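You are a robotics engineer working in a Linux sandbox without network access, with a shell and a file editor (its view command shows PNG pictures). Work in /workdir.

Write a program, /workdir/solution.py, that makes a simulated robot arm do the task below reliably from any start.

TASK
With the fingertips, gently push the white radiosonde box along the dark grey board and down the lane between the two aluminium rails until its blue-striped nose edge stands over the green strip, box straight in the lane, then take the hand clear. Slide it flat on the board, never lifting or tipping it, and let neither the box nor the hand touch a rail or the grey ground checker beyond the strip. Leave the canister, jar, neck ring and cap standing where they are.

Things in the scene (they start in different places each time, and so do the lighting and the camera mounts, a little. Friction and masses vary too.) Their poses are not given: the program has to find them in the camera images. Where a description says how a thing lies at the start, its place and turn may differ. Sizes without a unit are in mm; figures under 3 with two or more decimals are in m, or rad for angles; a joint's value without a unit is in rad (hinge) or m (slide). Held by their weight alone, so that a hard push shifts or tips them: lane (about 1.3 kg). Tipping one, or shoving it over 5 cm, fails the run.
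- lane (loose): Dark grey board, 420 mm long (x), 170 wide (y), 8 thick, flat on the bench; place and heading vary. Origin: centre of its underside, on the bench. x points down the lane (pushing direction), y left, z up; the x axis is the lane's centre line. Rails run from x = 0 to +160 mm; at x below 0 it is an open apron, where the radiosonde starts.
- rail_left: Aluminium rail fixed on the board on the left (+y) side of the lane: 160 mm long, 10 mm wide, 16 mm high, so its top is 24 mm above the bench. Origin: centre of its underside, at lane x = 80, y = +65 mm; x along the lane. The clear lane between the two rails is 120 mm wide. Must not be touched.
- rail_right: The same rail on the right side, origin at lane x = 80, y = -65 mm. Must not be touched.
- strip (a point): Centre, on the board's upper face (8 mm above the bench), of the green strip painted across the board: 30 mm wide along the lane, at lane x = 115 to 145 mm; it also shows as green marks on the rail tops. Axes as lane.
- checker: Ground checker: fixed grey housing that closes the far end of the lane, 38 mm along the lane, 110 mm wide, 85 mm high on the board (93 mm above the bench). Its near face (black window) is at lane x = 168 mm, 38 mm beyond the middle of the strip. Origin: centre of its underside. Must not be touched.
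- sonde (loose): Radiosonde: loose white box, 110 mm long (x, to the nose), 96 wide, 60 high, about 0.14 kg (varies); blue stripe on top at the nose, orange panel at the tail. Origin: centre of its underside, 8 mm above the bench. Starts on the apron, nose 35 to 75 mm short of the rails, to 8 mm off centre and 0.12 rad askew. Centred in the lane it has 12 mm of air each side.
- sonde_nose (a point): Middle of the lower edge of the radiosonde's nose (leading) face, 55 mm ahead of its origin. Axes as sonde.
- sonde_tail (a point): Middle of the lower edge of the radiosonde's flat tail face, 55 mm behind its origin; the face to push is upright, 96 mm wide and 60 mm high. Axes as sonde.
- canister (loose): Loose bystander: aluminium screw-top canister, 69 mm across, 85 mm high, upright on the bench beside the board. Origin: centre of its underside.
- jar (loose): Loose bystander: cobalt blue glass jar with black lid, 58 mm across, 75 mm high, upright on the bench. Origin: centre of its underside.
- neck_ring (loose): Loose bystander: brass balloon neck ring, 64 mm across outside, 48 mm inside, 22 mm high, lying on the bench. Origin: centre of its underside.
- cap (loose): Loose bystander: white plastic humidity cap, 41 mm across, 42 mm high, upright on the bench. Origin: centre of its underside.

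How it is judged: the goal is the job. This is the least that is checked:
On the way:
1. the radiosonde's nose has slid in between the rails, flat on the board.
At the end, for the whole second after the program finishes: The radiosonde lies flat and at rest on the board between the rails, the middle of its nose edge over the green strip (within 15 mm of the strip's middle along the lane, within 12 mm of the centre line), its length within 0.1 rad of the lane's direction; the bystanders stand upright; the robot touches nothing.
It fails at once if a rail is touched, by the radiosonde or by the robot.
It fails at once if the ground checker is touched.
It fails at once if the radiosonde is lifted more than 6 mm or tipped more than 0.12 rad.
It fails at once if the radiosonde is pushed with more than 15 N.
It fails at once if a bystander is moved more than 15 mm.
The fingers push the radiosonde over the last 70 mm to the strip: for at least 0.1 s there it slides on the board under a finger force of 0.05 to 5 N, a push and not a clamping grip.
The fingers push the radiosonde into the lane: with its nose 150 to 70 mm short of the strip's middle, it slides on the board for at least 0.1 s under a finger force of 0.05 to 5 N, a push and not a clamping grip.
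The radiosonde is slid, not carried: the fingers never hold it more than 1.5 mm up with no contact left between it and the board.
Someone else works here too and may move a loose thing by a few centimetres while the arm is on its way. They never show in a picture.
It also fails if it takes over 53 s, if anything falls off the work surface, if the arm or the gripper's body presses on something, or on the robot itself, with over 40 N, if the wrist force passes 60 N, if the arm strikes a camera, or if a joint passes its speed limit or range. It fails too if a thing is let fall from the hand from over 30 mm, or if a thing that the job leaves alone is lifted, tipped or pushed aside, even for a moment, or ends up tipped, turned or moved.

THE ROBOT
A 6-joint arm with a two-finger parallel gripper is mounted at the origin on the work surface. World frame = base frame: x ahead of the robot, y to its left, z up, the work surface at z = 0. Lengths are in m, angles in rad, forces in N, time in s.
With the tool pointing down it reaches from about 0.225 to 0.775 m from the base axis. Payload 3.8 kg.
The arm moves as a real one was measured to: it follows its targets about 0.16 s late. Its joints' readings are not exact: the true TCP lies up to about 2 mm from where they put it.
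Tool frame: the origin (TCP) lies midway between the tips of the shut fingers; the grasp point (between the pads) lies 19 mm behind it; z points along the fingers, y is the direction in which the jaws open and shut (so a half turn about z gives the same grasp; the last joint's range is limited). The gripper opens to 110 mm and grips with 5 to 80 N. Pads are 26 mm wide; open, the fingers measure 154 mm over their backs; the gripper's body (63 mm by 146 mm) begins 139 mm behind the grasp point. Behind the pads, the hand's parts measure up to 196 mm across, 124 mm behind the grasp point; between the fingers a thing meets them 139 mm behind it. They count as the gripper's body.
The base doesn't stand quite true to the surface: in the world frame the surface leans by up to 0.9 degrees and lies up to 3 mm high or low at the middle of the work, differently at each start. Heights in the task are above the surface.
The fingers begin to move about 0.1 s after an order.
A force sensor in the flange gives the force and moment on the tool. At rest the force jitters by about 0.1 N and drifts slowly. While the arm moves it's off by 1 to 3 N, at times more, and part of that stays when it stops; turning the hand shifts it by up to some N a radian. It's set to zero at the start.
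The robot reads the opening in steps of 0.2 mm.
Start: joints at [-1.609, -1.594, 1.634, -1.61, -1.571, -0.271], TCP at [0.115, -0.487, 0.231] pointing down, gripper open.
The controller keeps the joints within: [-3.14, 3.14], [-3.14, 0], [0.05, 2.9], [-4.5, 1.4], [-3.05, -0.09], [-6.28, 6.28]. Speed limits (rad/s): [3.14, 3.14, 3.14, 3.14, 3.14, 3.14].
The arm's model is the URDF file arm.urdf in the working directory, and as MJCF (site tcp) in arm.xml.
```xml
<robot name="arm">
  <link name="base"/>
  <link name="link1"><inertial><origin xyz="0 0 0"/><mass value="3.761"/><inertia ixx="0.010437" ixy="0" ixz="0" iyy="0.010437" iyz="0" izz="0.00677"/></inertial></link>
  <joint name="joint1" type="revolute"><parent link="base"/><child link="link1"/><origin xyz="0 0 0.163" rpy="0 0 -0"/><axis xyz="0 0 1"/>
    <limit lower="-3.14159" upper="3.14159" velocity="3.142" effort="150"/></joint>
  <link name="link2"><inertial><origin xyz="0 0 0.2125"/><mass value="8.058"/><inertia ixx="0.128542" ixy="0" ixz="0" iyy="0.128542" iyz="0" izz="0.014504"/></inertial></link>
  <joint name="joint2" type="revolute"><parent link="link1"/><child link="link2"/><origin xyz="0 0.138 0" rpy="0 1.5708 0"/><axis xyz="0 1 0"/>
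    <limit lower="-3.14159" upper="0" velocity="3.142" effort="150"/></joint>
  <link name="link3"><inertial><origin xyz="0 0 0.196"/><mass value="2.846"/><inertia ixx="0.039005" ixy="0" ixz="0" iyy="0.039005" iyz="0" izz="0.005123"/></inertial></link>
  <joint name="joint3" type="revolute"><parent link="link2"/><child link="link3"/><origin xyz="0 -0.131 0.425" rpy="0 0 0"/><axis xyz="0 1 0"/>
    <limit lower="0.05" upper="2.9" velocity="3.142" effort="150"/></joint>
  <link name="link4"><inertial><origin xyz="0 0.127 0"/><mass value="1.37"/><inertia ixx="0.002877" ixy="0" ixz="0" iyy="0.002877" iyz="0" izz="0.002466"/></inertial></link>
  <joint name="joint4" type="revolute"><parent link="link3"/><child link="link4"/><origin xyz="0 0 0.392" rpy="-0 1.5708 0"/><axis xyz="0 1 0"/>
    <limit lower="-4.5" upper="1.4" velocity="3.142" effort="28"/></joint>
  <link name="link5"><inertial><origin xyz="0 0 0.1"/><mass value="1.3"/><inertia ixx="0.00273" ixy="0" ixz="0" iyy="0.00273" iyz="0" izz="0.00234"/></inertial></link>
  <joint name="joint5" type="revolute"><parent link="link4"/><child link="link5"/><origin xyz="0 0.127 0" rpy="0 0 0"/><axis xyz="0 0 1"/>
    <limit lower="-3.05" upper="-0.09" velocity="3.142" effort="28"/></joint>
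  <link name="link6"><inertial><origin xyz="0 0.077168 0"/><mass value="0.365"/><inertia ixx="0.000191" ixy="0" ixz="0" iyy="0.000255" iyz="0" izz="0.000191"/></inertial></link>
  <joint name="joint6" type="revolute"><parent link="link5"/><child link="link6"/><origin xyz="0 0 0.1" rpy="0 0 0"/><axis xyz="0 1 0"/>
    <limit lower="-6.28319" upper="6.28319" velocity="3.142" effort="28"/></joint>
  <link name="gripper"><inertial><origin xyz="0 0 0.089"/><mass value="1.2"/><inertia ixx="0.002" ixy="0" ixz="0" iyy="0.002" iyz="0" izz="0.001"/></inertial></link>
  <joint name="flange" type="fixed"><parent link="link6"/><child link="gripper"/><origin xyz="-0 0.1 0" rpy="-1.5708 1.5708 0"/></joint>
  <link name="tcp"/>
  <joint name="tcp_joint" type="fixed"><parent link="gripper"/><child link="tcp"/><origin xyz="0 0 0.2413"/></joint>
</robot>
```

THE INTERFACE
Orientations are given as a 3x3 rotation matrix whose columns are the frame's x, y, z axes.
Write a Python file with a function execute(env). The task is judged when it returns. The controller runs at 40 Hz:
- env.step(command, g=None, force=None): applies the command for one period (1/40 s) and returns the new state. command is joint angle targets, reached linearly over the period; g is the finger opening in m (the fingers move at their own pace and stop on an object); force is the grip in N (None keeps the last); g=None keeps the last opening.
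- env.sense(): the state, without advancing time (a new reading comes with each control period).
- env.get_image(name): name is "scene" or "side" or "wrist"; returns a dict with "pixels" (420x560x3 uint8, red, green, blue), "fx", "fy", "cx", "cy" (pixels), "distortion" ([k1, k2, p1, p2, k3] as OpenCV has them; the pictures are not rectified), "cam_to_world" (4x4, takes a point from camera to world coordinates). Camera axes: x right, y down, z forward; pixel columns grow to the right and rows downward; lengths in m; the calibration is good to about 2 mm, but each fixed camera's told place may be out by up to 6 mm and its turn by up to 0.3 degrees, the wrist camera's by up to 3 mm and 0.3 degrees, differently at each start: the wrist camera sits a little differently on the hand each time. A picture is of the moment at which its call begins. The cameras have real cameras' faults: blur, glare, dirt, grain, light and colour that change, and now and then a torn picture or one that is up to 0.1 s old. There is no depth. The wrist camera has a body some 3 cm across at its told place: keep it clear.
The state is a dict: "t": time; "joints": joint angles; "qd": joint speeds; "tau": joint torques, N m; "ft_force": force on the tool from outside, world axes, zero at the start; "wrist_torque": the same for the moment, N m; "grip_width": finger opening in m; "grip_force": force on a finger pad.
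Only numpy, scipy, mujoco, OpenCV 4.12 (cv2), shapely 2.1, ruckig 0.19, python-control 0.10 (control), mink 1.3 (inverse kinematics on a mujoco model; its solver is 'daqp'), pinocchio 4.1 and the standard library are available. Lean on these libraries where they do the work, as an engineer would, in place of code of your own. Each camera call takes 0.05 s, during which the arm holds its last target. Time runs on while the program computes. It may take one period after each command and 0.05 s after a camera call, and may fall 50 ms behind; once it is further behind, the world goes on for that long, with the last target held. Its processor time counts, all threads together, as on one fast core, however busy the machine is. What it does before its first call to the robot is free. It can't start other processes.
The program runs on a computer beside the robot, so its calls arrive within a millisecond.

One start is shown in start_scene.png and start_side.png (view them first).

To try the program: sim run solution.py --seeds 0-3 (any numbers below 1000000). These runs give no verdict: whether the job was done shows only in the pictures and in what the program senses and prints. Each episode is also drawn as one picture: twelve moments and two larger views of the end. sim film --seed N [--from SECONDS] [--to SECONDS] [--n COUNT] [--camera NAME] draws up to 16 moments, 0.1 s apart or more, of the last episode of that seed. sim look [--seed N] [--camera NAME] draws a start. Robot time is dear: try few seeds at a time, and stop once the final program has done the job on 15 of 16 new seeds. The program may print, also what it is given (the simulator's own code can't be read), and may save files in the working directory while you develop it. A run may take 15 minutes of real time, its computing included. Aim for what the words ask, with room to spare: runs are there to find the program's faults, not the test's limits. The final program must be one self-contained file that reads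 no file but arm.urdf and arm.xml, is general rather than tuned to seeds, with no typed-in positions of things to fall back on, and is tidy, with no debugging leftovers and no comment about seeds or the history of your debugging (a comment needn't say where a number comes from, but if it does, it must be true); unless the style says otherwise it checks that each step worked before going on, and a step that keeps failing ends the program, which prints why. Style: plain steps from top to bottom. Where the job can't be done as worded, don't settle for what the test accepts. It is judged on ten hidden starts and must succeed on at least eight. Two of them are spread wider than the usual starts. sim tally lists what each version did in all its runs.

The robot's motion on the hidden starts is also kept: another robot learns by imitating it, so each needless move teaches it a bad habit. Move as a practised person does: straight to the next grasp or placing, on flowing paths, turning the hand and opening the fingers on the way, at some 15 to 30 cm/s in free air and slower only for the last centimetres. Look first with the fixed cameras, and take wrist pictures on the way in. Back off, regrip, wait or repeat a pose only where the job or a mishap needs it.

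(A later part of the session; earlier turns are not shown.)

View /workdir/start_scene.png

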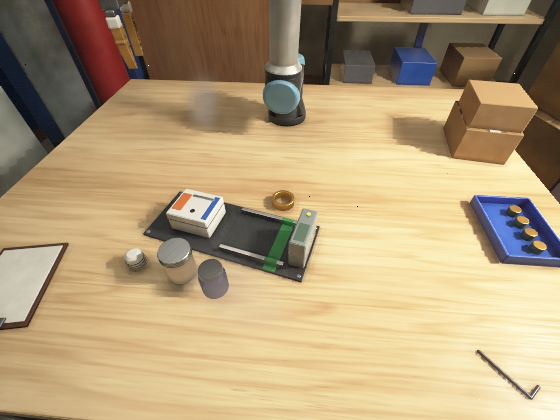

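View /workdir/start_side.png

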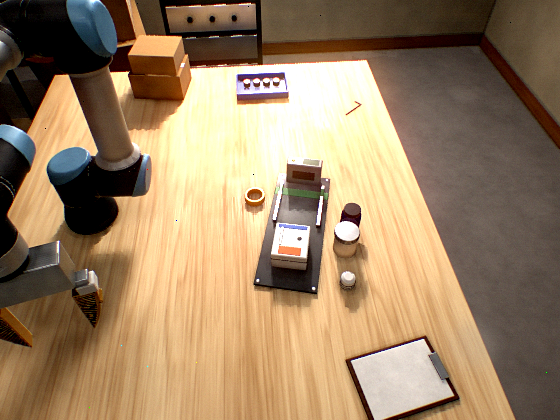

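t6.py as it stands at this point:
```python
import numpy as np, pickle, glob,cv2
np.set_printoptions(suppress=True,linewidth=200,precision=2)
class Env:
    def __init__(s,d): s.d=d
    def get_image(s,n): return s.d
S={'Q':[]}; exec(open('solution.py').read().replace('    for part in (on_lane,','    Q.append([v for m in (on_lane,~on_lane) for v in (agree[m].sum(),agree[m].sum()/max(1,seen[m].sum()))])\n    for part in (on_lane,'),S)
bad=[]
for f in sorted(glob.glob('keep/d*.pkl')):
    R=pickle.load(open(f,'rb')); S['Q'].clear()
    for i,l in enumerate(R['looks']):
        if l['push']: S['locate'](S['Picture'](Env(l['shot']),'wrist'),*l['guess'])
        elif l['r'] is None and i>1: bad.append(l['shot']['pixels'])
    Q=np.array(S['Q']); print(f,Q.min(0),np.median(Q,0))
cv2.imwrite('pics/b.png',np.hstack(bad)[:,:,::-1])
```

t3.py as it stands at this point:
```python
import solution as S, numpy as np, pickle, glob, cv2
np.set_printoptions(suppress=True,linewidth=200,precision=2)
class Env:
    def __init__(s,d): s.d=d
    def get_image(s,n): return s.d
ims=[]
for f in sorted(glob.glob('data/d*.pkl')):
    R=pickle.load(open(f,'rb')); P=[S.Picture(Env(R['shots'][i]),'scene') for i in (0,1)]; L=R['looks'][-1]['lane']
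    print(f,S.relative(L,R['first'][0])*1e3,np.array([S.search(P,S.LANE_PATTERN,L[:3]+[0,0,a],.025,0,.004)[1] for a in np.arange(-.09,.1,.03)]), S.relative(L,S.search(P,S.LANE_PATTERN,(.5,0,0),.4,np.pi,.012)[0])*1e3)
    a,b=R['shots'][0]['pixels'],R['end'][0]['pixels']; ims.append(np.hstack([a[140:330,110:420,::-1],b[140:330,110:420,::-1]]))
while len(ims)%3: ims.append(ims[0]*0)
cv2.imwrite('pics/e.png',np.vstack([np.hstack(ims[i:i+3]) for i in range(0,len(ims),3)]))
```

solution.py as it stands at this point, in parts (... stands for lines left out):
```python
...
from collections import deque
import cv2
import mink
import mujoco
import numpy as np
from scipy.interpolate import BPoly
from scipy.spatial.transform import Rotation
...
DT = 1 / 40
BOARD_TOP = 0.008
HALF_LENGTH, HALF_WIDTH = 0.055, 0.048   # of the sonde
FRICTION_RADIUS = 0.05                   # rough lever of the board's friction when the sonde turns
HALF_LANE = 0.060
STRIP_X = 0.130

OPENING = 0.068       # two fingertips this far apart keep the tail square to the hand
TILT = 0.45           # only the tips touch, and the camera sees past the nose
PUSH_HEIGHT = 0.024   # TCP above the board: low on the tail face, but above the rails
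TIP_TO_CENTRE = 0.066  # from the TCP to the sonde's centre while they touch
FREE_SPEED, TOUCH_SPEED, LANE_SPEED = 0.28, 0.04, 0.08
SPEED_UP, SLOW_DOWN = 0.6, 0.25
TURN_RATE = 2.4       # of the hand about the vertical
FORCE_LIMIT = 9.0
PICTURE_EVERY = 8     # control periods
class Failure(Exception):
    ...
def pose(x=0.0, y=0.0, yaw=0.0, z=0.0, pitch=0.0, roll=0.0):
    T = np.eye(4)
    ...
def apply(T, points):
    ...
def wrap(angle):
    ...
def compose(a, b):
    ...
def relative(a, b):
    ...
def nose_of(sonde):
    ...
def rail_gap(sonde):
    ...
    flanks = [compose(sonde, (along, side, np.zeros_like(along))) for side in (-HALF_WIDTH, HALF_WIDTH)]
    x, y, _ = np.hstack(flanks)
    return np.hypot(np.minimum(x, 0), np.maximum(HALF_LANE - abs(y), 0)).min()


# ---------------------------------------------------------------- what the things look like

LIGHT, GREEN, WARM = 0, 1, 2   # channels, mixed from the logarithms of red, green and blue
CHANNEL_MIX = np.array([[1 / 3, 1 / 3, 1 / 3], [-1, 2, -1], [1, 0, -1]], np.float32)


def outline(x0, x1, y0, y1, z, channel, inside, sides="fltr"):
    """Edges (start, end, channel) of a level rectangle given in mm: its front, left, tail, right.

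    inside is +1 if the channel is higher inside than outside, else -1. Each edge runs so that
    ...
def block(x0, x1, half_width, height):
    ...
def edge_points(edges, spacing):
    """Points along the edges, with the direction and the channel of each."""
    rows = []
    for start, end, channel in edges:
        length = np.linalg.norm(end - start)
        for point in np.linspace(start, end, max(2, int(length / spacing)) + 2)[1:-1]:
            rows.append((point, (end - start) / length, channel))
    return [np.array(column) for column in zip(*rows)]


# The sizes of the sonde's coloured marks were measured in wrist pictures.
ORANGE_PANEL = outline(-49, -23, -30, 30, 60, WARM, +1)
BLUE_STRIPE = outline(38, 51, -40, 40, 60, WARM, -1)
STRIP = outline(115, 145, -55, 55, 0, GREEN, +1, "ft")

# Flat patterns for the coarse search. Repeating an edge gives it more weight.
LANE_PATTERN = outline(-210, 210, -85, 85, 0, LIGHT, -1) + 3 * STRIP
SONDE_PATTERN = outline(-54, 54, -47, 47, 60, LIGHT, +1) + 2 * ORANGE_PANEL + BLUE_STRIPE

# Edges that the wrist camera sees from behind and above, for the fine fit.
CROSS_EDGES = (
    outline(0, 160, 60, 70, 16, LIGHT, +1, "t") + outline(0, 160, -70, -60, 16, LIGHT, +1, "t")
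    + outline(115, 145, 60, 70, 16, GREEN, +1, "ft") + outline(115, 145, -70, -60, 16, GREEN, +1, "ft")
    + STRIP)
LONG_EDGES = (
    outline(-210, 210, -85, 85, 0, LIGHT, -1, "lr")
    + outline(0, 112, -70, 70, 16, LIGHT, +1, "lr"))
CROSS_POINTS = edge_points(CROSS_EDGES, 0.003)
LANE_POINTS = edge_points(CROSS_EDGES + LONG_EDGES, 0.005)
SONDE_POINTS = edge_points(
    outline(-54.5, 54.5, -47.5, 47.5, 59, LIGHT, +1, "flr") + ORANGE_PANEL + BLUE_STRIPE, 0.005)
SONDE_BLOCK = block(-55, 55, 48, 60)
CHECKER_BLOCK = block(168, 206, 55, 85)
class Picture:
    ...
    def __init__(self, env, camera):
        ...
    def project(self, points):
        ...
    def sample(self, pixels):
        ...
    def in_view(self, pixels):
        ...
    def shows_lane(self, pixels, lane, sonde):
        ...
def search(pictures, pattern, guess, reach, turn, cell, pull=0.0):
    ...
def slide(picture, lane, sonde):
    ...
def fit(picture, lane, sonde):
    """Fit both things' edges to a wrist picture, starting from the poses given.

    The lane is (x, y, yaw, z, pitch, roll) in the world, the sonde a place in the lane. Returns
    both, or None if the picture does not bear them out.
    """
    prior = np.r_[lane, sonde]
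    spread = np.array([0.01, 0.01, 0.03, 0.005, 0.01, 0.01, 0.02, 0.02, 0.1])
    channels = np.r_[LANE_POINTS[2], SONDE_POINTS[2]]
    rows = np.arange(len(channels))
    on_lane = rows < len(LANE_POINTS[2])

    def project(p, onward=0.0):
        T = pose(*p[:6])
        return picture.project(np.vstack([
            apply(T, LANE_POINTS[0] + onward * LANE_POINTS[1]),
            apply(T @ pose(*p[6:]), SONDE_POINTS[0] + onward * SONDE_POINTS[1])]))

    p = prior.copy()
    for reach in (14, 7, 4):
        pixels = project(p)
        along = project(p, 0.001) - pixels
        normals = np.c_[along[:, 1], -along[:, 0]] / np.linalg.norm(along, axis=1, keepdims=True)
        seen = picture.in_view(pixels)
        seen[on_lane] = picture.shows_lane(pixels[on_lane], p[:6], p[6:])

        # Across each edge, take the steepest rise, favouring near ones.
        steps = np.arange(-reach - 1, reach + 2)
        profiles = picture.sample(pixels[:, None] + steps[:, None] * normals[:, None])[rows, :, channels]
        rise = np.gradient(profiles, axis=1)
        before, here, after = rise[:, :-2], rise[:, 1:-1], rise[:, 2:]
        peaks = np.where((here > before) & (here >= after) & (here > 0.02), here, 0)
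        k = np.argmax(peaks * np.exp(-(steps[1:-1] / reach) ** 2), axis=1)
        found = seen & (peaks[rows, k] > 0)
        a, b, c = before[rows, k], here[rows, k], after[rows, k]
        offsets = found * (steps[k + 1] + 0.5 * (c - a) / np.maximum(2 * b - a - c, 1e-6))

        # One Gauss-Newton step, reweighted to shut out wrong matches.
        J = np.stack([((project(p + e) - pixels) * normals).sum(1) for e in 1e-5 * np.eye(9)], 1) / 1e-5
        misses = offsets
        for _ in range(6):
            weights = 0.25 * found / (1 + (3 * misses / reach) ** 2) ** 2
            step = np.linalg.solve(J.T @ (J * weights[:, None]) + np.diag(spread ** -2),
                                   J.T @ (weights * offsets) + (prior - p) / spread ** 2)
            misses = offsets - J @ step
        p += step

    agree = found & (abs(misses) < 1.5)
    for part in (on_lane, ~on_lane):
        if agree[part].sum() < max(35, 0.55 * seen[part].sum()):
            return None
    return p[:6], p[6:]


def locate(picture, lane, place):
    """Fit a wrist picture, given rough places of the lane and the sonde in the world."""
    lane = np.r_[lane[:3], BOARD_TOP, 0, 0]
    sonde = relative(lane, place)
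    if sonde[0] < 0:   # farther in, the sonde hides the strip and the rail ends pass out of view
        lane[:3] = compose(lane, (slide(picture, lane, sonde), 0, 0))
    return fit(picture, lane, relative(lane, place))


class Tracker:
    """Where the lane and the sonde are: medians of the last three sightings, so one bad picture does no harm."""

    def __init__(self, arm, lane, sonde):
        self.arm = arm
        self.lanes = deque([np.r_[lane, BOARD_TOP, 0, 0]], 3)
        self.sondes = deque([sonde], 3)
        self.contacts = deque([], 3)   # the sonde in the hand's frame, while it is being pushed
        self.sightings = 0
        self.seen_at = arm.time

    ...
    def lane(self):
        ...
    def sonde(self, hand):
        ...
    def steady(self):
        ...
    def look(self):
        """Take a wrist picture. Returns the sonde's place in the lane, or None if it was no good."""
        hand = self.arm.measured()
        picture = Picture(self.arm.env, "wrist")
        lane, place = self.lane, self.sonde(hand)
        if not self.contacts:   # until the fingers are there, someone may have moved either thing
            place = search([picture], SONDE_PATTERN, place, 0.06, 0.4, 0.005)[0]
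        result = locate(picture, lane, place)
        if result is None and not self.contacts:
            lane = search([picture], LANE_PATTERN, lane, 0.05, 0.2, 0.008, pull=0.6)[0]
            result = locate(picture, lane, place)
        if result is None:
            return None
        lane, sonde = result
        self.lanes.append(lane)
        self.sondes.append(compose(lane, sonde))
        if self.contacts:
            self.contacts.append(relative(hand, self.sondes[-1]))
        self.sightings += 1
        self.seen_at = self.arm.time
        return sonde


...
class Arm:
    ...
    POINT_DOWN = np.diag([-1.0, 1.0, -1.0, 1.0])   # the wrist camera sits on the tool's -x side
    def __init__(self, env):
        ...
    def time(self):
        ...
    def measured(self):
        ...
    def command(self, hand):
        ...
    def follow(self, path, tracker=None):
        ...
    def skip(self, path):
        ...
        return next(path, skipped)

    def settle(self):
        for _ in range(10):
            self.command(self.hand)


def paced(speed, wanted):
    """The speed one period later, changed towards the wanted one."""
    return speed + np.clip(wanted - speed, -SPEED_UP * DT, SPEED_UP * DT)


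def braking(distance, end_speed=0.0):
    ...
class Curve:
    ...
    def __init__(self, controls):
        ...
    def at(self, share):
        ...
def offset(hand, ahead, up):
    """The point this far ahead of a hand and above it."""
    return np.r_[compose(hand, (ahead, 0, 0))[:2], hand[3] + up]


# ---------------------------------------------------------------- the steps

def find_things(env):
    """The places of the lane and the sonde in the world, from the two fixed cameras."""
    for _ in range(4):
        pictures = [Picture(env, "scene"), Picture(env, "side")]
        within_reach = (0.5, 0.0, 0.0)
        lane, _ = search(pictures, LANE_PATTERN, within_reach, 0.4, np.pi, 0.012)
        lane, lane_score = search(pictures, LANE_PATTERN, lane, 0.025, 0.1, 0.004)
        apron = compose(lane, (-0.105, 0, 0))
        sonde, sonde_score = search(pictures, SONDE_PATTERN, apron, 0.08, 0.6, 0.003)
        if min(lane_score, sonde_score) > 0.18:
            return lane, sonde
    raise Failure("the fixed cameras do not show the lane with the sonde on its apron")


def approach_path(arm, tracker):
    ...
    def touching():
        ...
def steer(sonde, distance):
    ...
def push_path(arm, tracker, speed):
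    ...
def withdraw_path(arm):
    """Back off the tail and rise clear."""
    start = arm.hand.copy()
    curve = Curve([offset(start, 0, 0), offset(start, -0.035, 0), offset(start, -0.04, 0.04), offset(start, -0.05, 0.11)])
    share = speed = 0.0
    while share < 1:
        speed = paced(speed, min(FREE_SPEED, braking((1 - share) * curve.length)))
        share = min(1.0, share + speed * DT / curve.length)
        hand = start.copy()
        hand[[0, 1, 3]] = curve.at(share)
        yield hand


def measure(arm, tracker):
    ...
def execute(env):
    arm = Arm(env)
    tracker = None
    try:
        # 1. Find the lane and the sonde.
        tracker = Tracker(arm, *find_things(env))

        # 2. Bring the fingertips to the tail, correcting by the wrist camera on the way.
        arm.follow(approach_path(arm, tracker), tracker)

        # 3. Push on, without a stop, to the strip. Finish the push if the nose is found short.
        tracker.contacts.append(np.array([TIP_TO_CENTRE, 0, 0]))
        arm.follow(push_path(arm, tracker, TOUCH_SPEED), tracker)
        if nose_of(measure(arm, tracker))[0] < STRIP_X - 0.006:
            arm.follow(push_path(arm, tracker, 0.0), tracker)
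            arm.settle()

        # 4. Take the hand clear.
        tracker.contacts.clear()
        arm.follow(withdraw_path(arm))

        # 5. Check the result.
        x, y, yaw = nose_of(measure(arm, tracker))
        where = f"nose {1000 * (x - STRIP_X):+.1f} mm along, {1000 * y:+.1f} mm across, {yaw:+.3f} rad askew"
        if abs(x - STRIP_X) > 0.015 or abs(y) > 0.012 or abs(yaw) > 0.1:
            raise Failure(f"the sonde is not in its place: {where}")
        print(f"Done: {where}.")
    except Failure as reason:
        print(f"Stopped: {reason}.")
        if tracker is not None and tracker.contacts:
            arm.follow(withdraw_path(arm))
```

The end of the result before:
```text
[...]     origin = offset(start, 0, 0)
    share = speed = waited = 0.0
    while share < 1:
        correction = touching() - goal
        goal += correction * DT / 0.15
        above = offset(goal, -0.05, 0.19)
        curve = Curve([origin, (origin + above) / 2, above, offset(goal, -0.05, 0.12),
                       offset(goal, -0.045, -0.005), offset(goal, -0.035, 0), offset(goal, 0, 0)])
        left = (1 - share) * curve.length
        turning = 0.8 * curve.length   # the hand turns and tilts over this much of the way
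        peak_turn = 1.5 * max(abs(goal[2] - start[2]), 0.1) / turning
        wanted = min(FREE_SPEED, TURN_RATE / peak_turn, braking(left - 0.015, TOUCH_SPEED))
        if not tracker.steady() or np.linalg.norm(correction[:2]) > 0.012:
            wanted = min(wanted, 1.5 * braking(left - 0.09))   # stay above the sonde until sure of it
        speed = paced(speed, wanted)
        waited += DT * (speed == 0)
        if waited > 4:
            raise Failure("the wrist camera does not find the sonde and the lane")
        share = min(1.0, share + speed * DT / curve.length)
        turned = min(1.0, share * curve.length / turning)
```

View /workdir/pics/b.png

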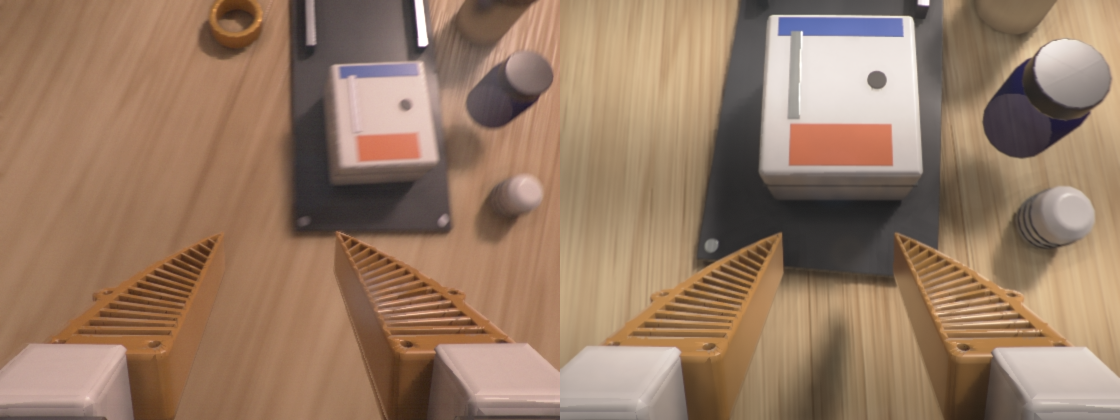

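```bash
cd /workdir; cat > t7.py <<'E'
import numpy as np, pickle, glob,cv2
np.set_printoptions(suppress=True,linewidth=200,precision=2)
class Env:
    def __init__(s,d): s.d=d
    def get_image(s,n): return s.d
S={'Q':[]}; exec(open('solution.py').read().replace('    for part in (on_lane,','    Q.append((project(p),seen,agree,found,misses))\n    for part in (on_lane,'),S)
rows=[]
for f in ('00254','09537'):
    R=pickle.load(open(f'keep/d{f}.pkl','rb')); out=[]
    for i in (9,15,22):
        l=R['looks'][i]; r=S['locate'](S['Picture'](Env(l['shot']),'wrist'),*l['guess']); print(r)
        im=cv2.resize(l['shot']['pixels'][:300,110:450,::-1],None,fx=2,fy=2)
        for u,s,a,fd,m in zip(*S['Q'][-1]):
            if s: cv2.circle(im,(int((u[0]-110)*2+1),int(u[1]*2+1)),2,(0,255,0) if a else (0,0,255) if fd else (255,0,0),-1)
        out.append(im)
    rows.append(np.hstack(out))
cv2.imwrite('pics/b.png',np.vstack(rows))
E
python t7.py
```

View /workdir/pics/b.png

```text
(array([0.65, 0.11, 1.88, 0.01, 0.  , 0.01]), array([-0.1 ,  0.  ,  0.05]))
(array([0.65, 0.11, 1.88, 0.01, 0.  , 0.01]), array([-0.05, -0.  ,  0.  ]))
(array([0.65, 0.11, 1.88, 0.01, 0.  , 0.01]), array([ 0.05, -0.  ,  0.  ]))
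(array([0.55, 0.06, 1.41, 0.01, 0.01, 0.01]), array([-0.1 , -0.01,  0.09]))
(array([0.55, 0.06, 1.41, 0.01, 0.  , 0.01]), array([-0.06, -0.  ,  0.02]))
(array([0.54, 0.06, 1.41, 0.01, 0.  , 0.01]), array([ 0.05, -0.  ,  0.  ]))
```

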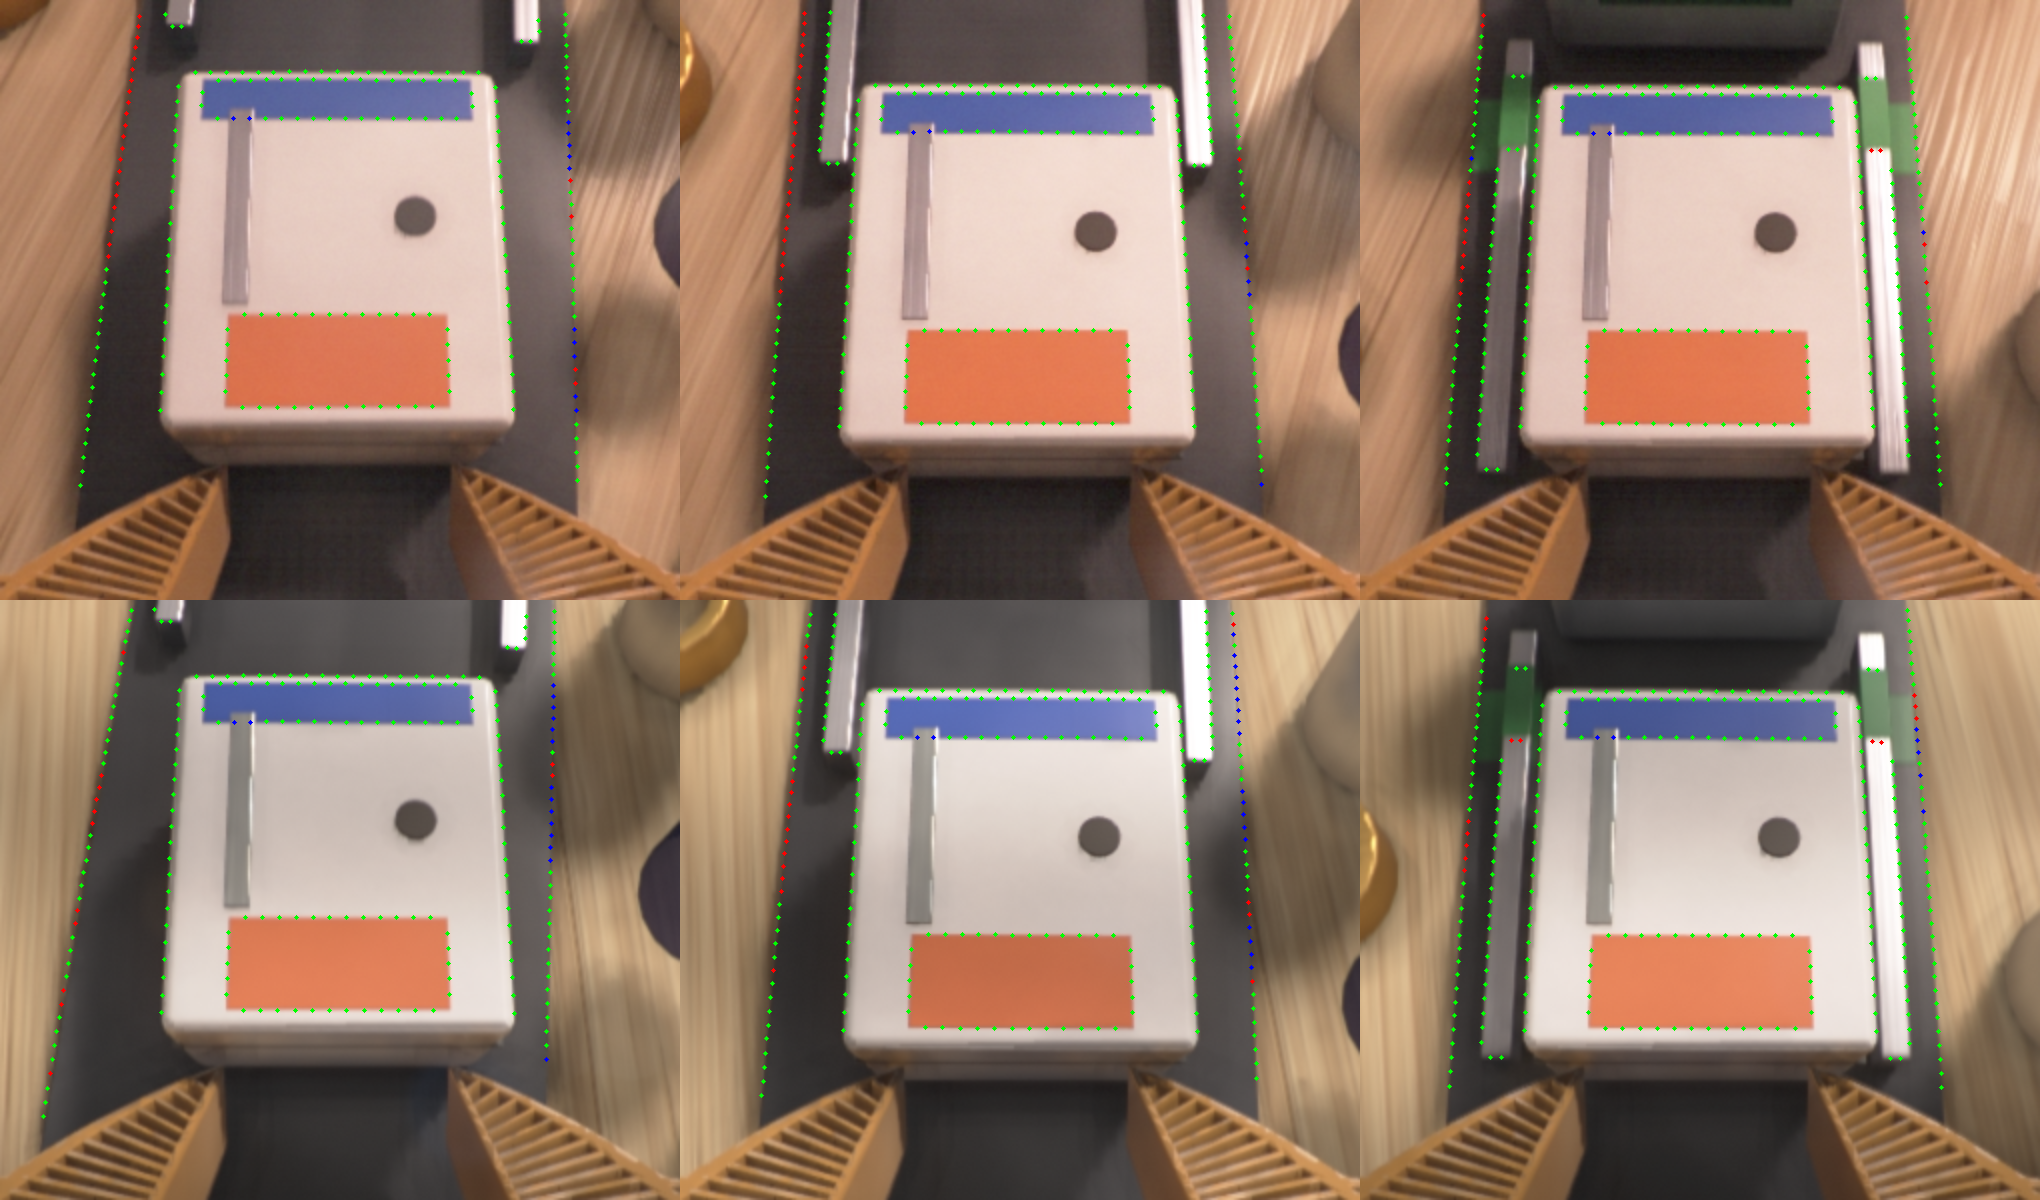

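```bash
cd /workdir; python - <<'E'
s=open('solution.py').read()
def rep(a,b):
    global s
    assert s.count(a)==1,a
    s=s.replace(a,b)
rep('''LIGHT, GREEN, WARM = 0, 1, 2   # channels, mixed from the logarithms of red, green and blue
CHANNEL_MIX = np.array([[1 / 3, 1 / 3, 1 / 3], [-1, 2, -1], [1, 0, -1]], np.float32)''','''# Channels, mixed from the logarithms of red, green and blue. WOOD tells bench from board even in shadow.
LIGHT, GREEN, WARM, WOOD = range(4)
CHANNEL_MIX = np.array([[1 / 3, 1 / 3, 1 / 3], [-1, 2, -1], [1, 0, -1], [1.2, 0.2, -0.8]], np.float32)''')
rep('outline(-210, 210, -85, 85, 0, LIGHT, -1, "lr")','outline(-210, 210, -85, 85, 0, WOOD, -1, "lr")')
open('solution.py','w').write(s)
E
cat > t8.py <<'E'
import numpy as np, pickle, glob,cv2
np.set_printoptions(suppress=True,linewidth=200,precision=2)
class Env:
    def __init__(s,d): s.d=d
    def get_image(s,n): return s.d[n]
Rs=[pickle.load(open(f,'rb')) for f in sorted(glob.glob('keep/d*.pkl'))]
for mix in ['[1/3,1/3,1/3]','[1.2, 0.2, -0.8]','[1.1,.1,-.9]','[1,0,-1]']:
    S={'Q':[]}; exec(open('solution.py').read().replace('[1.2, 0.2, -0.8]',mix).replace('85, 0, LIGHT, -1) + 3','85, 0, WOOD, -1) + 3').replace('    for part in (on_lane,','    Q.append(agree[on_lane].sum()/max(1,seen[on_lane].sum()))\n    for part in (on_lane,'),S)
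    out=[];E=[];o=S['search']; sc=[]
    def sr(*a,**k): r=o(*a,**k); sc.append(r[1]); return r
    S['search']=sr
    for R in Rs:
        S['Q'].clear()
        for l in R['looks']:
            if l['push']: S['locate'](S['Picture'](Env(dict(wrist=l['shot'])),'wrist'),*l['guess'])
        out.append(min(S['Q'])); l,s=S['find_things'](Env(dict(scene=R['shots'][0],side=R['shots'][1]))); E.append(S['relative'](R['looks'][-1]['lane'],l))
    print(mix,np.array(out),abs(np.array(E)).max(0)*1e3,np.reshape(sc,(-1,3)).min(0))
E
python t8.py
```

```text
[1/3,1/3,1/3] [0.57 0.95 0.58 0.95 0.92 0.95 0.93 0.91 0.81 0.91 0.9  0.89 0.84 0.84 0.97 0.86] [10.06  7.99 55.63] [0.41 0.31 0.31]
[1.2, 0.2, -0.8] [0.84 0.95 0.95 0.95 0.96 0.95 0.96 0.94 0.94 0.97 0.97 0.95 0.95 0.95 0.97 0.96] [ 9.48  5.82 43.79] [0.48 0.36 0.3 ]
[1.1,.1,-.9] [0.95 0.95 0.96 0.95 0.96 0.95 0.96 0.93 0.94 0.97 0.96 0.95 0.95 0.95 0.97 0.96] [ 9.48  5.73 43.79] [0.43 0.34 0.3 ]
[1,0,-1] [0.96 0.95 0.96 0.95 0.96 0.95 0.96 0.95 0.93 0.95 0.96 0.94 0.95 0.95 0.97 0.96] [ 7.88  5.54 43.79] [0.37 0.31 0.3 ]
```

```bash
cd /workdir; python - <<'E'
s=open('solution.py').read()
def rep(a,b):
    global s
    assert s.count(a)==1,a
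    s=s.replace(a,b)
rep('[1.2, 0.2, -0.8]','[1.1, 0.1, -0.9]'); rep('85, 0, LIGHT, -1) + 3','85, 0, WOOD, -1) + 3')
rep('''        self.sightings = 0
''','''        self.sightings = 0
        self.least_gap = np.inf        # between the sonde and a rail
''')
rep('''        self.sightings += 1
''','''        self.sightings += 1
        self.least_gap = min(self.least_gap, rail_gap(sonde))
''')
rep('print(f"Done: {where}.")','print(f"Done: {where}; seen no nearer a rail than {1000 * tracker.least_gap:.1f} mm.")')
rep('''    """Where the lane and the sonde are: medians of the last three sightings, so one bad picture does no harm."""''','''    """Where the lane and the sonde are in the world.

    Estimates are medians of the last three sightings, so one torn or late picture does no harm.
    """''')
rep('''def paced(''','''# ---------------------------------------------------------------- paths

def paced(''')
rep('''    curve = Curve([offset(start, 0, 0), offset(start, -0.035, 0), offset(start, -0.04, 0.04), offset(start, -0.05, 0.11)])''','''    curve = Curve([offset(start, 0, 0), offset(start, -0.035, 0),
                   offset(start, -0.04, 0.04), offset(start, -0.05, 0.11)])''')
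rep("# TCP above the board: low on the tail face, but above the rails","# TCP above the board: low on the tail face, so the sonde does not tip")
open('solution.py','w').write(s)
E
sim run solution.py --seeds 100-107 | grep -v -e printed | sed 's/(forces.*limit)//'
```

```text
seed 100: ran (9.27 s, 0.22 s of it while the program computed)
  peaks : {'wrist_N': 1.96, 'joint_speed': 0.64}
    Done: nose +1.4 mm along, -1.8 mm across, -0.001 rad askew; seen no nearer a rail than 10.2 mm.
seed 101: ran (10.19 s, 0.17 s of it while the program computed)
  peaks : {'wrist_N': 2.0, 'joint_speed': 0.58}
    Done: nose +0.5 mm along, -0.6 mm across, +0.005 rad askew; seen no nearer a rail than 10.8 mm.
seed 102: ran (9.75 s, 0.17 s of it while the program computed)
  peaks : {'wrist_N': 1.91, 'joint_speed': 0.57}
    Done: nose +2.2 mm along, -1.1 mm across, +0.003 rad askew; seen no nearer a rail than 10.6 mm.
seed 103: ran (9.61 s, 0.21 s of it while the program computed)
  peaks : {'wrist_N': 2.28, 'joint_speed': 0.67}
    Done: nose +0.7 mm along, -1.1 mm across, +0.002 rad askew; seen no nearer a rail than 10.5 mm.
seed 104: ran (9.99 s, 0.14 s of it while the program computed)
  peaks : {'wrist_N': 1.93, 'joint_speed': 0.57}
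    Done: nose +2.4 mm along, -1.7 mm across, -0.000 rad askew; seen no nearer a rail than 10.3 mm.
seed 105: ran (10.03 s, 0.18 s of it while the program computed)
  peaks : {'wrist_N': 2.1, 'joint_speed': 0.63}
    Done: nose +2.9 mm along, -1.0 mm across, +0.003 rad askew; seen no nearer a rail than 10.7 mm.
seed 106: ran (9.26 s, 0.16 s of it while the program computed)
  peaks : {'wrist_N': 2.03, 'joint_speed': 0.61}
    Done: nose +0.7 mm along, -1.0 mm across, +0.003 rad askew; seen no nearer a rail than 10.2 mm.
seed 107: ran (9.95 s, 0.15 s of it while the program computed)
  peaks : {'wrist_N': 2.08, 'joint_speed': 0.67}
    Done: nose -0.2 mm along, -1.0 mm across, +0.004 rad askew; seen no nearer a rail than 10.5 mm.
seed 100 drawn, picture: /workdir/pics/film_58_100.png
seed 101 drawn, picture: /workdir/pics/film_58_101.png
seed 102 drawn, picture: /workdir/pics/film_58_102.png
seed 103 drawn, picture: /workdir/pics/film_58_103.png
seed 104 drawn, picture: /workdir/pics/film_58_104.png
seed 105 drawn, picture: /workdir/pics/film_58_105.png
seed 106 drawn, picture: /workdir/pics/film_58_106.png
seed 107 drawn, picture: /workdir/pics/film_58_107.png
8 run
```

```bash
cd /workdir; sim run solution.py --seeds 108-115 | grep -v -e printed -e drawn | sed 's/(forces.*limit)//'; sim film --seed 105 --from 3 --to 8.5 --n 12 --camera wrist; python - <<'E'
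import cv2,glob,numpy as np
fs=[sorted(glob.glob(f'pics/film_*_{s}.png'))[0] for s in range(100,116)]
ims=[]
for f in fs:
    i=cv2.imread(f); ims.append(np.vstack([cv2.resize(np.hstack([i[:225,:300],i[450:675,900:]]),(480,180)),cv2.resize(i[675:1000,:600],(480,260))]))
cv2.imwrite('pics/e.png',np.vstack([np.hstack(ims[i:i+4]) for i in range(0,16,4)]))
E
sim tally solution.py
```

View /workdir/pics/e.png

```text
seed 108: ran (9.99 s, 0.19 s of it while the program computed)
  peaks : {'wrist_N': 2.15, 'joint_speed': 0.64}
    Done: nose +1.6 mm along, -1.2 mm across, +0.002 rad askew; seen no nearer a rail than 10.6 mm.
seed 109: ran (9.92 s, 0.19 s of it while the program computed)
  peaks : {'wrist_N': 1.91, 'joint_speed': 0.52}
    Done: nose +1.0 mm along, -1.4 mm across, +0.002 rad askew; seen no nearer a rail than 10.4 mm.
seed 110: ran (10.05 s, 0.2 s of it while the program computed)
  peaks : {'wrist_N': 2.06, 'joint_speed': 0.68}
    Done: nose +0.9 mm along, -0.9 mm across, +0.004 rad askew; seen no nearer a rail than 10.7 mm.
seed 111: ran (9.72 s, 0.22 s of it while the program computed)
  peaks : {'wrist_N': 2.32, 'joint_speed': 0.65}
    Done: nose +0.8 mm along, -0.9 mm across, +0.004 rad askew; seen no nearer a rail than 10.6 mm.
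seed 112: ran (10.05 s, 0.12 s of it while the program computed)
  peaks : {'wrist_N': 1.83, 'joint_speed': 0.65}
    Done: nose +3.7 mm along, -0.6 mm across, +0.008 rad askew; seen no nearer a rail than 10.5 mm.
seed 113: ran (9.81 s, 0.16 s of it while the program computed)
  peaks : {'wrist_N': 2.08, 'joint_speed': 0.63}
    Done: nose +1.0 mm along, -1.1 mm across, +0.004 rad askew; seen no nearer a rail than 10.5 mm.
seed 114: ran (10.05 s, 0.2 s of it while the program computed)
  peaks : {'wrist_N': 2.05, 'joint_speed': 0.54}
    Done: nose +0.6 mm along, -1.0 mm across, +0.002 rad askew; seen no nearer a rail than 10.8 mm.
seed 115: ran (10.33 s, 0.18 s of it while the program computed)
  peaks : {'wrist_N': 2.38, 'joint_speed': 0.67}
    Done: nose +0.7 mm along, -1.6 mm across, -0.002 rad askew; seen no nearer a rail than 10.4 mm.
8 run
picture: /workdir/pics/part_0_105.png
version 1, cap.py: 8 runs, on seeds 0-7; peak wrist force 0 N, highest fall 0 mm, largest shift of a thing to be left alone 0 mm
version 2, cap.py: 12 runs, on seeds 0-11; peak wrist force 0 N, highest fall 0 mm, largest shift of a thing to be left alone 0 mm
version 3, rec.py: 4 runs, on seeds 1-4; peak wrist force 3 N, highest fall 0 mm, largest shift of a thing to be left alone 0 mm
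version 4, rec.py: 4 runs, on seeds 5-8; peak wrist force 2 N, highest fall 0 mm, largest shift of a thing to be left alone 0 mm
version 5, dev.py: 16 runs, on seeds 5-8,10-21; peak wrist force 2 N, highest fall 0 mm, largest shift of a thing to be left alone 0 mm
version 6, stress.py: 6 runs, on seeds 5,11,13,17; peak wrist force 2 N, highest fall 0 mm, largest shift of a thing to be left alone 0 mm
version 7, solution.py as it stands: 16 runs, on seeds 100-115; peak wrist force 2 N, highest fall 0 mm, largest shift of a thing to be left alone 0 mm
```

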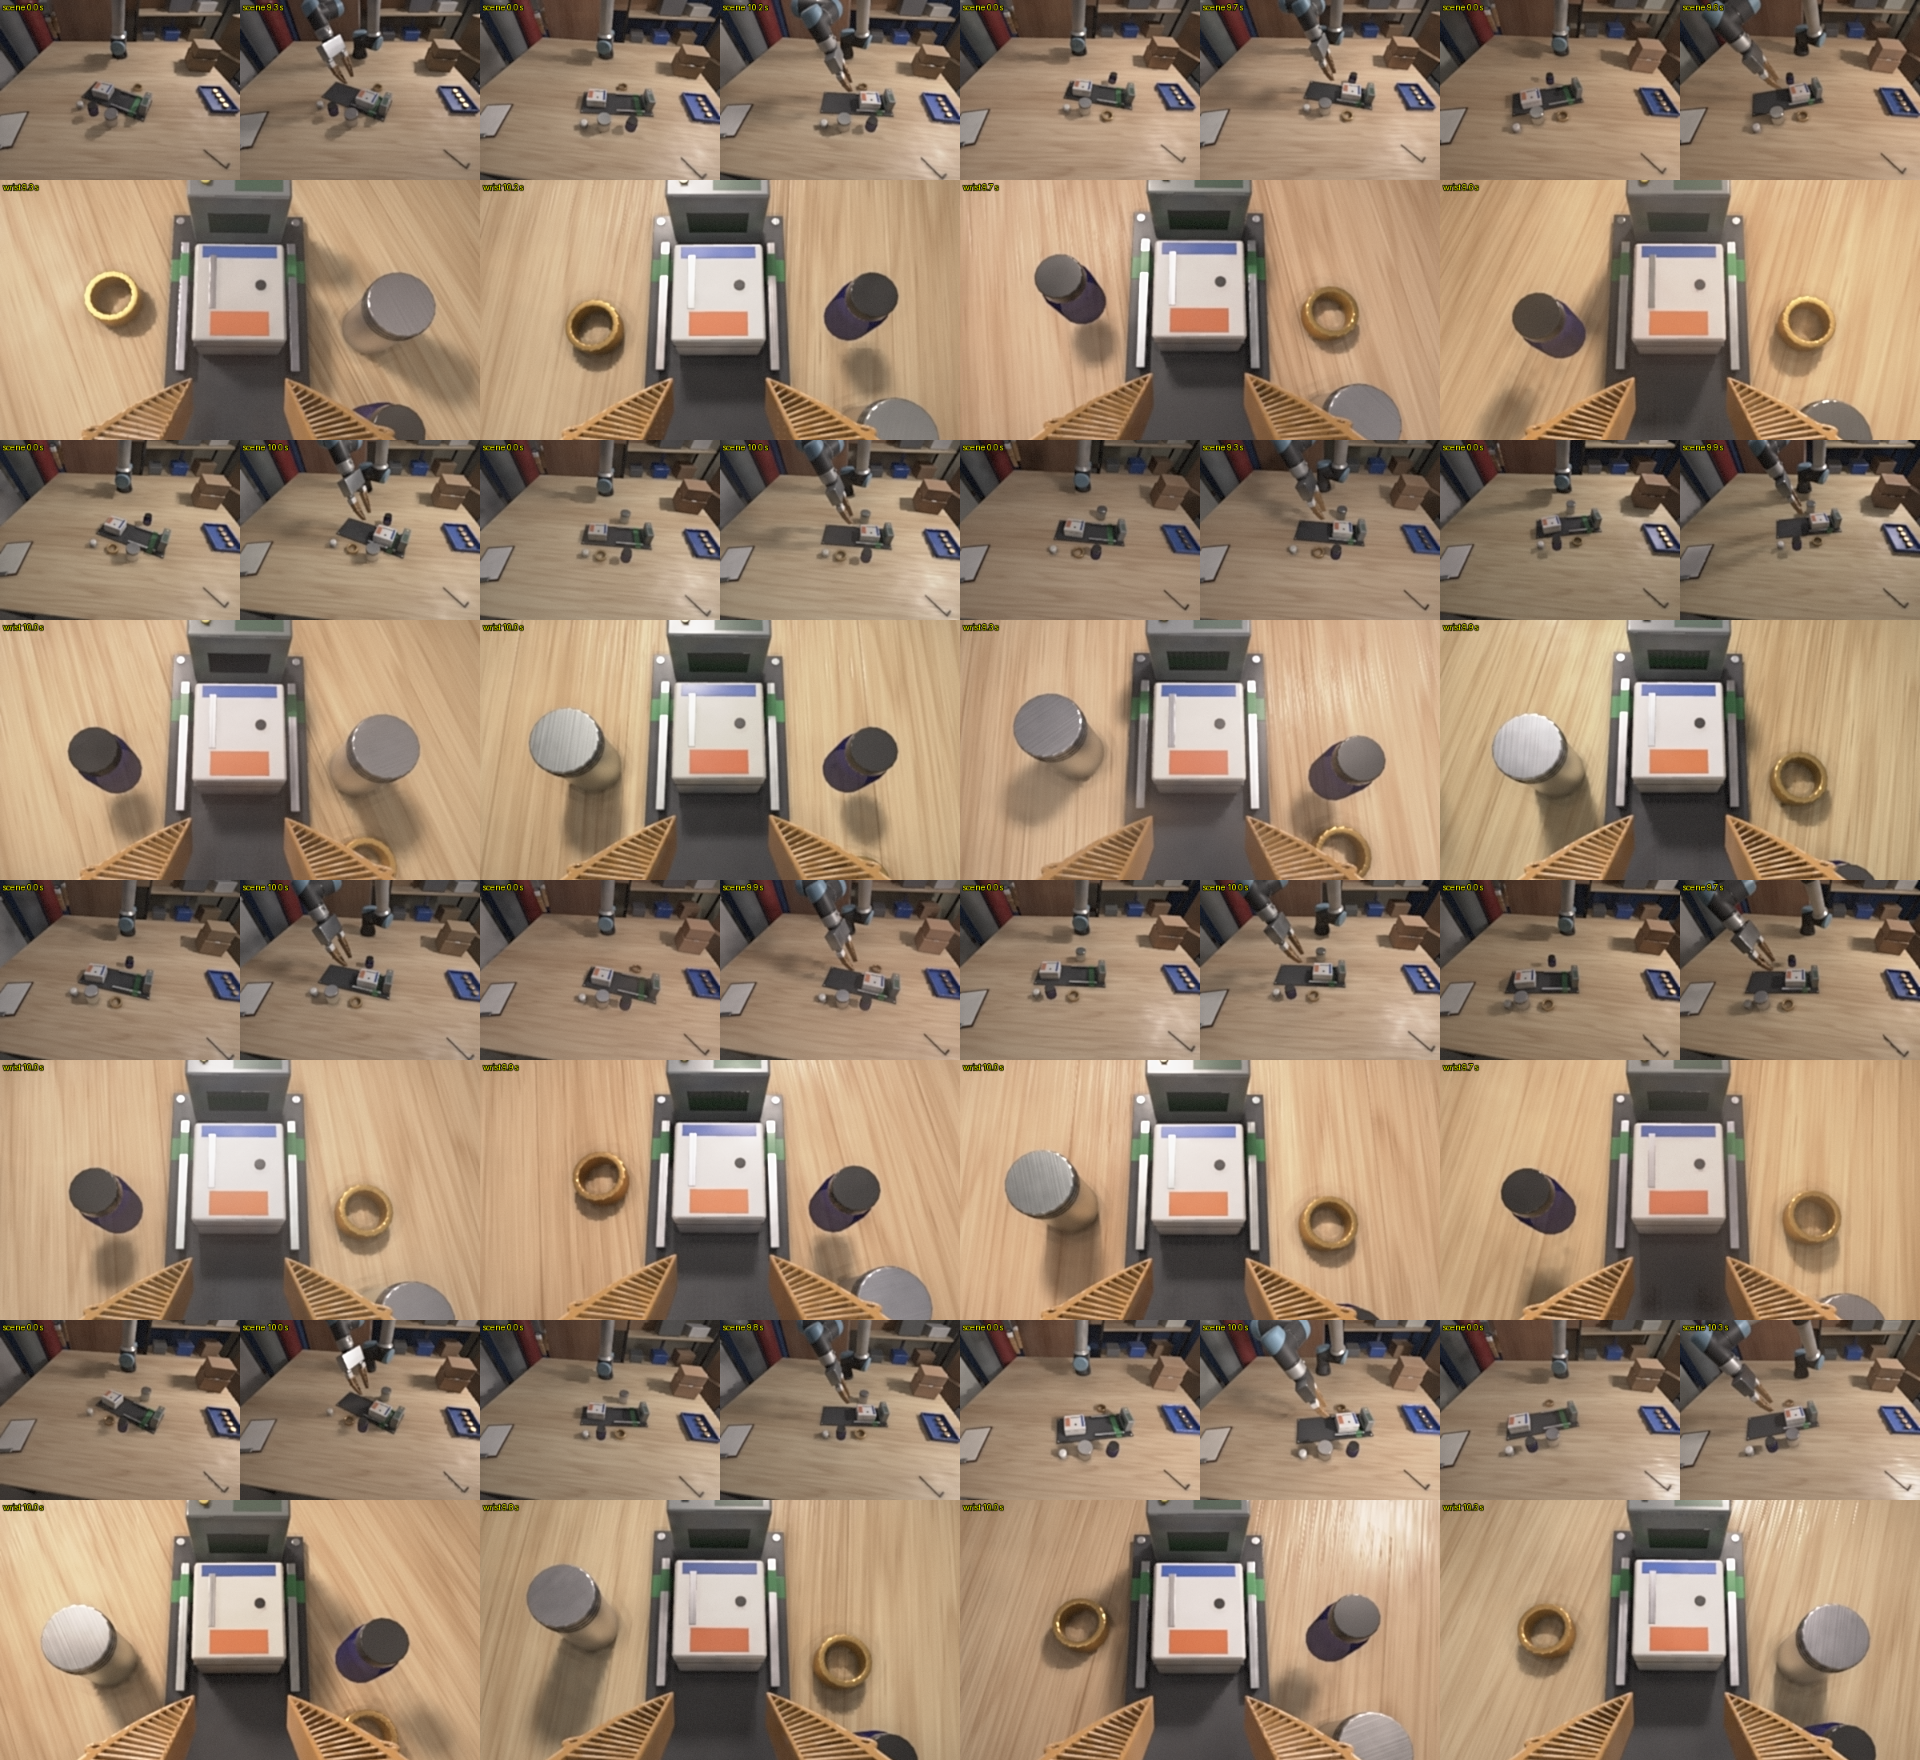

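View /workdir/pics/part_0_105.png

```bash
cd /workdir; rm -rf data keep old __pycache__ cap.py dev.py m2.py mont.py off.py off2.py plot.py rec.py stress.py t[1-8].py vis.py z.py; ls; grep -n -i -e seed -e debug -e 'open(' solution.py; wc -l solution.py; tail -40 solution.py
```

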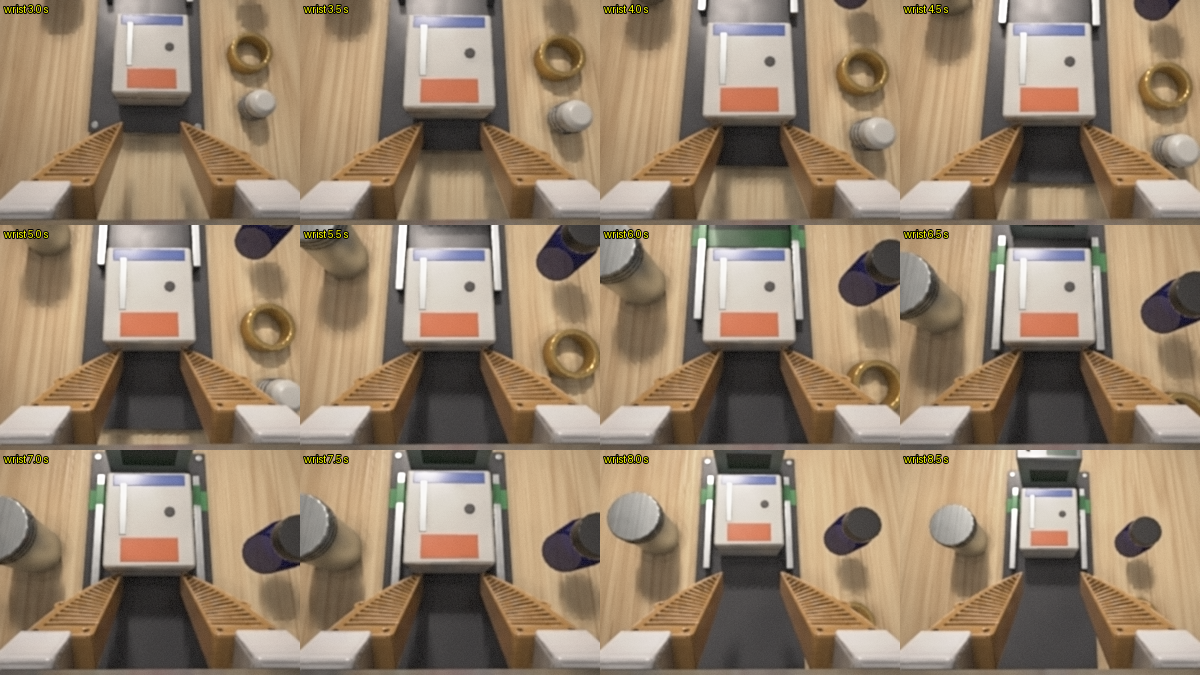

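```text
arm.urdf
arm.xml
pics
solution.py
start_scene.png
start_side.png
593 solution.py
    """The sonde's place in the lane, from a picture taken at rest."""
    arm.settle()
    for _ in range(6):
        sonde = tracker.look()
        if sonde is not None:
            return sonde
    raise Failure("the wrist camera cannot confirm where the sonde is")


def execute(env):
    arm = Arm(env)
    tracker = None
    try:
        # 1. Find the lane and the sonde.
        tracker = Tracker(arm, *find_things(env))

        # 2. Bring the fingertips to the tail, correcting by the wrist camera on the way.
        arm.follow(approach_path(arm, tracker), tracker)

        # 3. Push on, without a stop, to the strip. Finish the push if the nose is found short.
        tracker.contacts.append(np.array([TIP_TO_CENTRE, 0, 0]))
        arm.follow(push_path(arm, tracker, TOUCH_SPEED), tracker)
        if nose_of(measure(arm, tracker))[0] < STRIP_X - 0.006:
            arm.follow(push_path(arm, tracker, 0.0), tracker)
            arm.settle()

        # 4. Take the hand clear.
        tracker.contacts.clear()
        arm.follow(withdraw_path(arm))

        # 5. Check the result.
        x, y, yaw = nose_of(measure(arm, tracker))
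        where = f"nose {1000 * (x - STRIP_X):+.1f} mm along, {1000 * y:+.1f} mm across, {yaw:+.3f} rad askew"
        if abs(x - STRIP_X) > 0.015 or abs(y) > 0.012 or abs(yaw) > 0.1:
            raise Failure(f"the sonde is not in its place: {where}")
        print(f"Done: {where}; seen no nearer a rail than {1000 * tracker.least_gap:.1f} mm.")
    except Failure as reason:
        print(f"Stopped: {reason}.")
        if tracker is not None and tracker.contacts:
            arm.follow(withdraw_path(arm))
```

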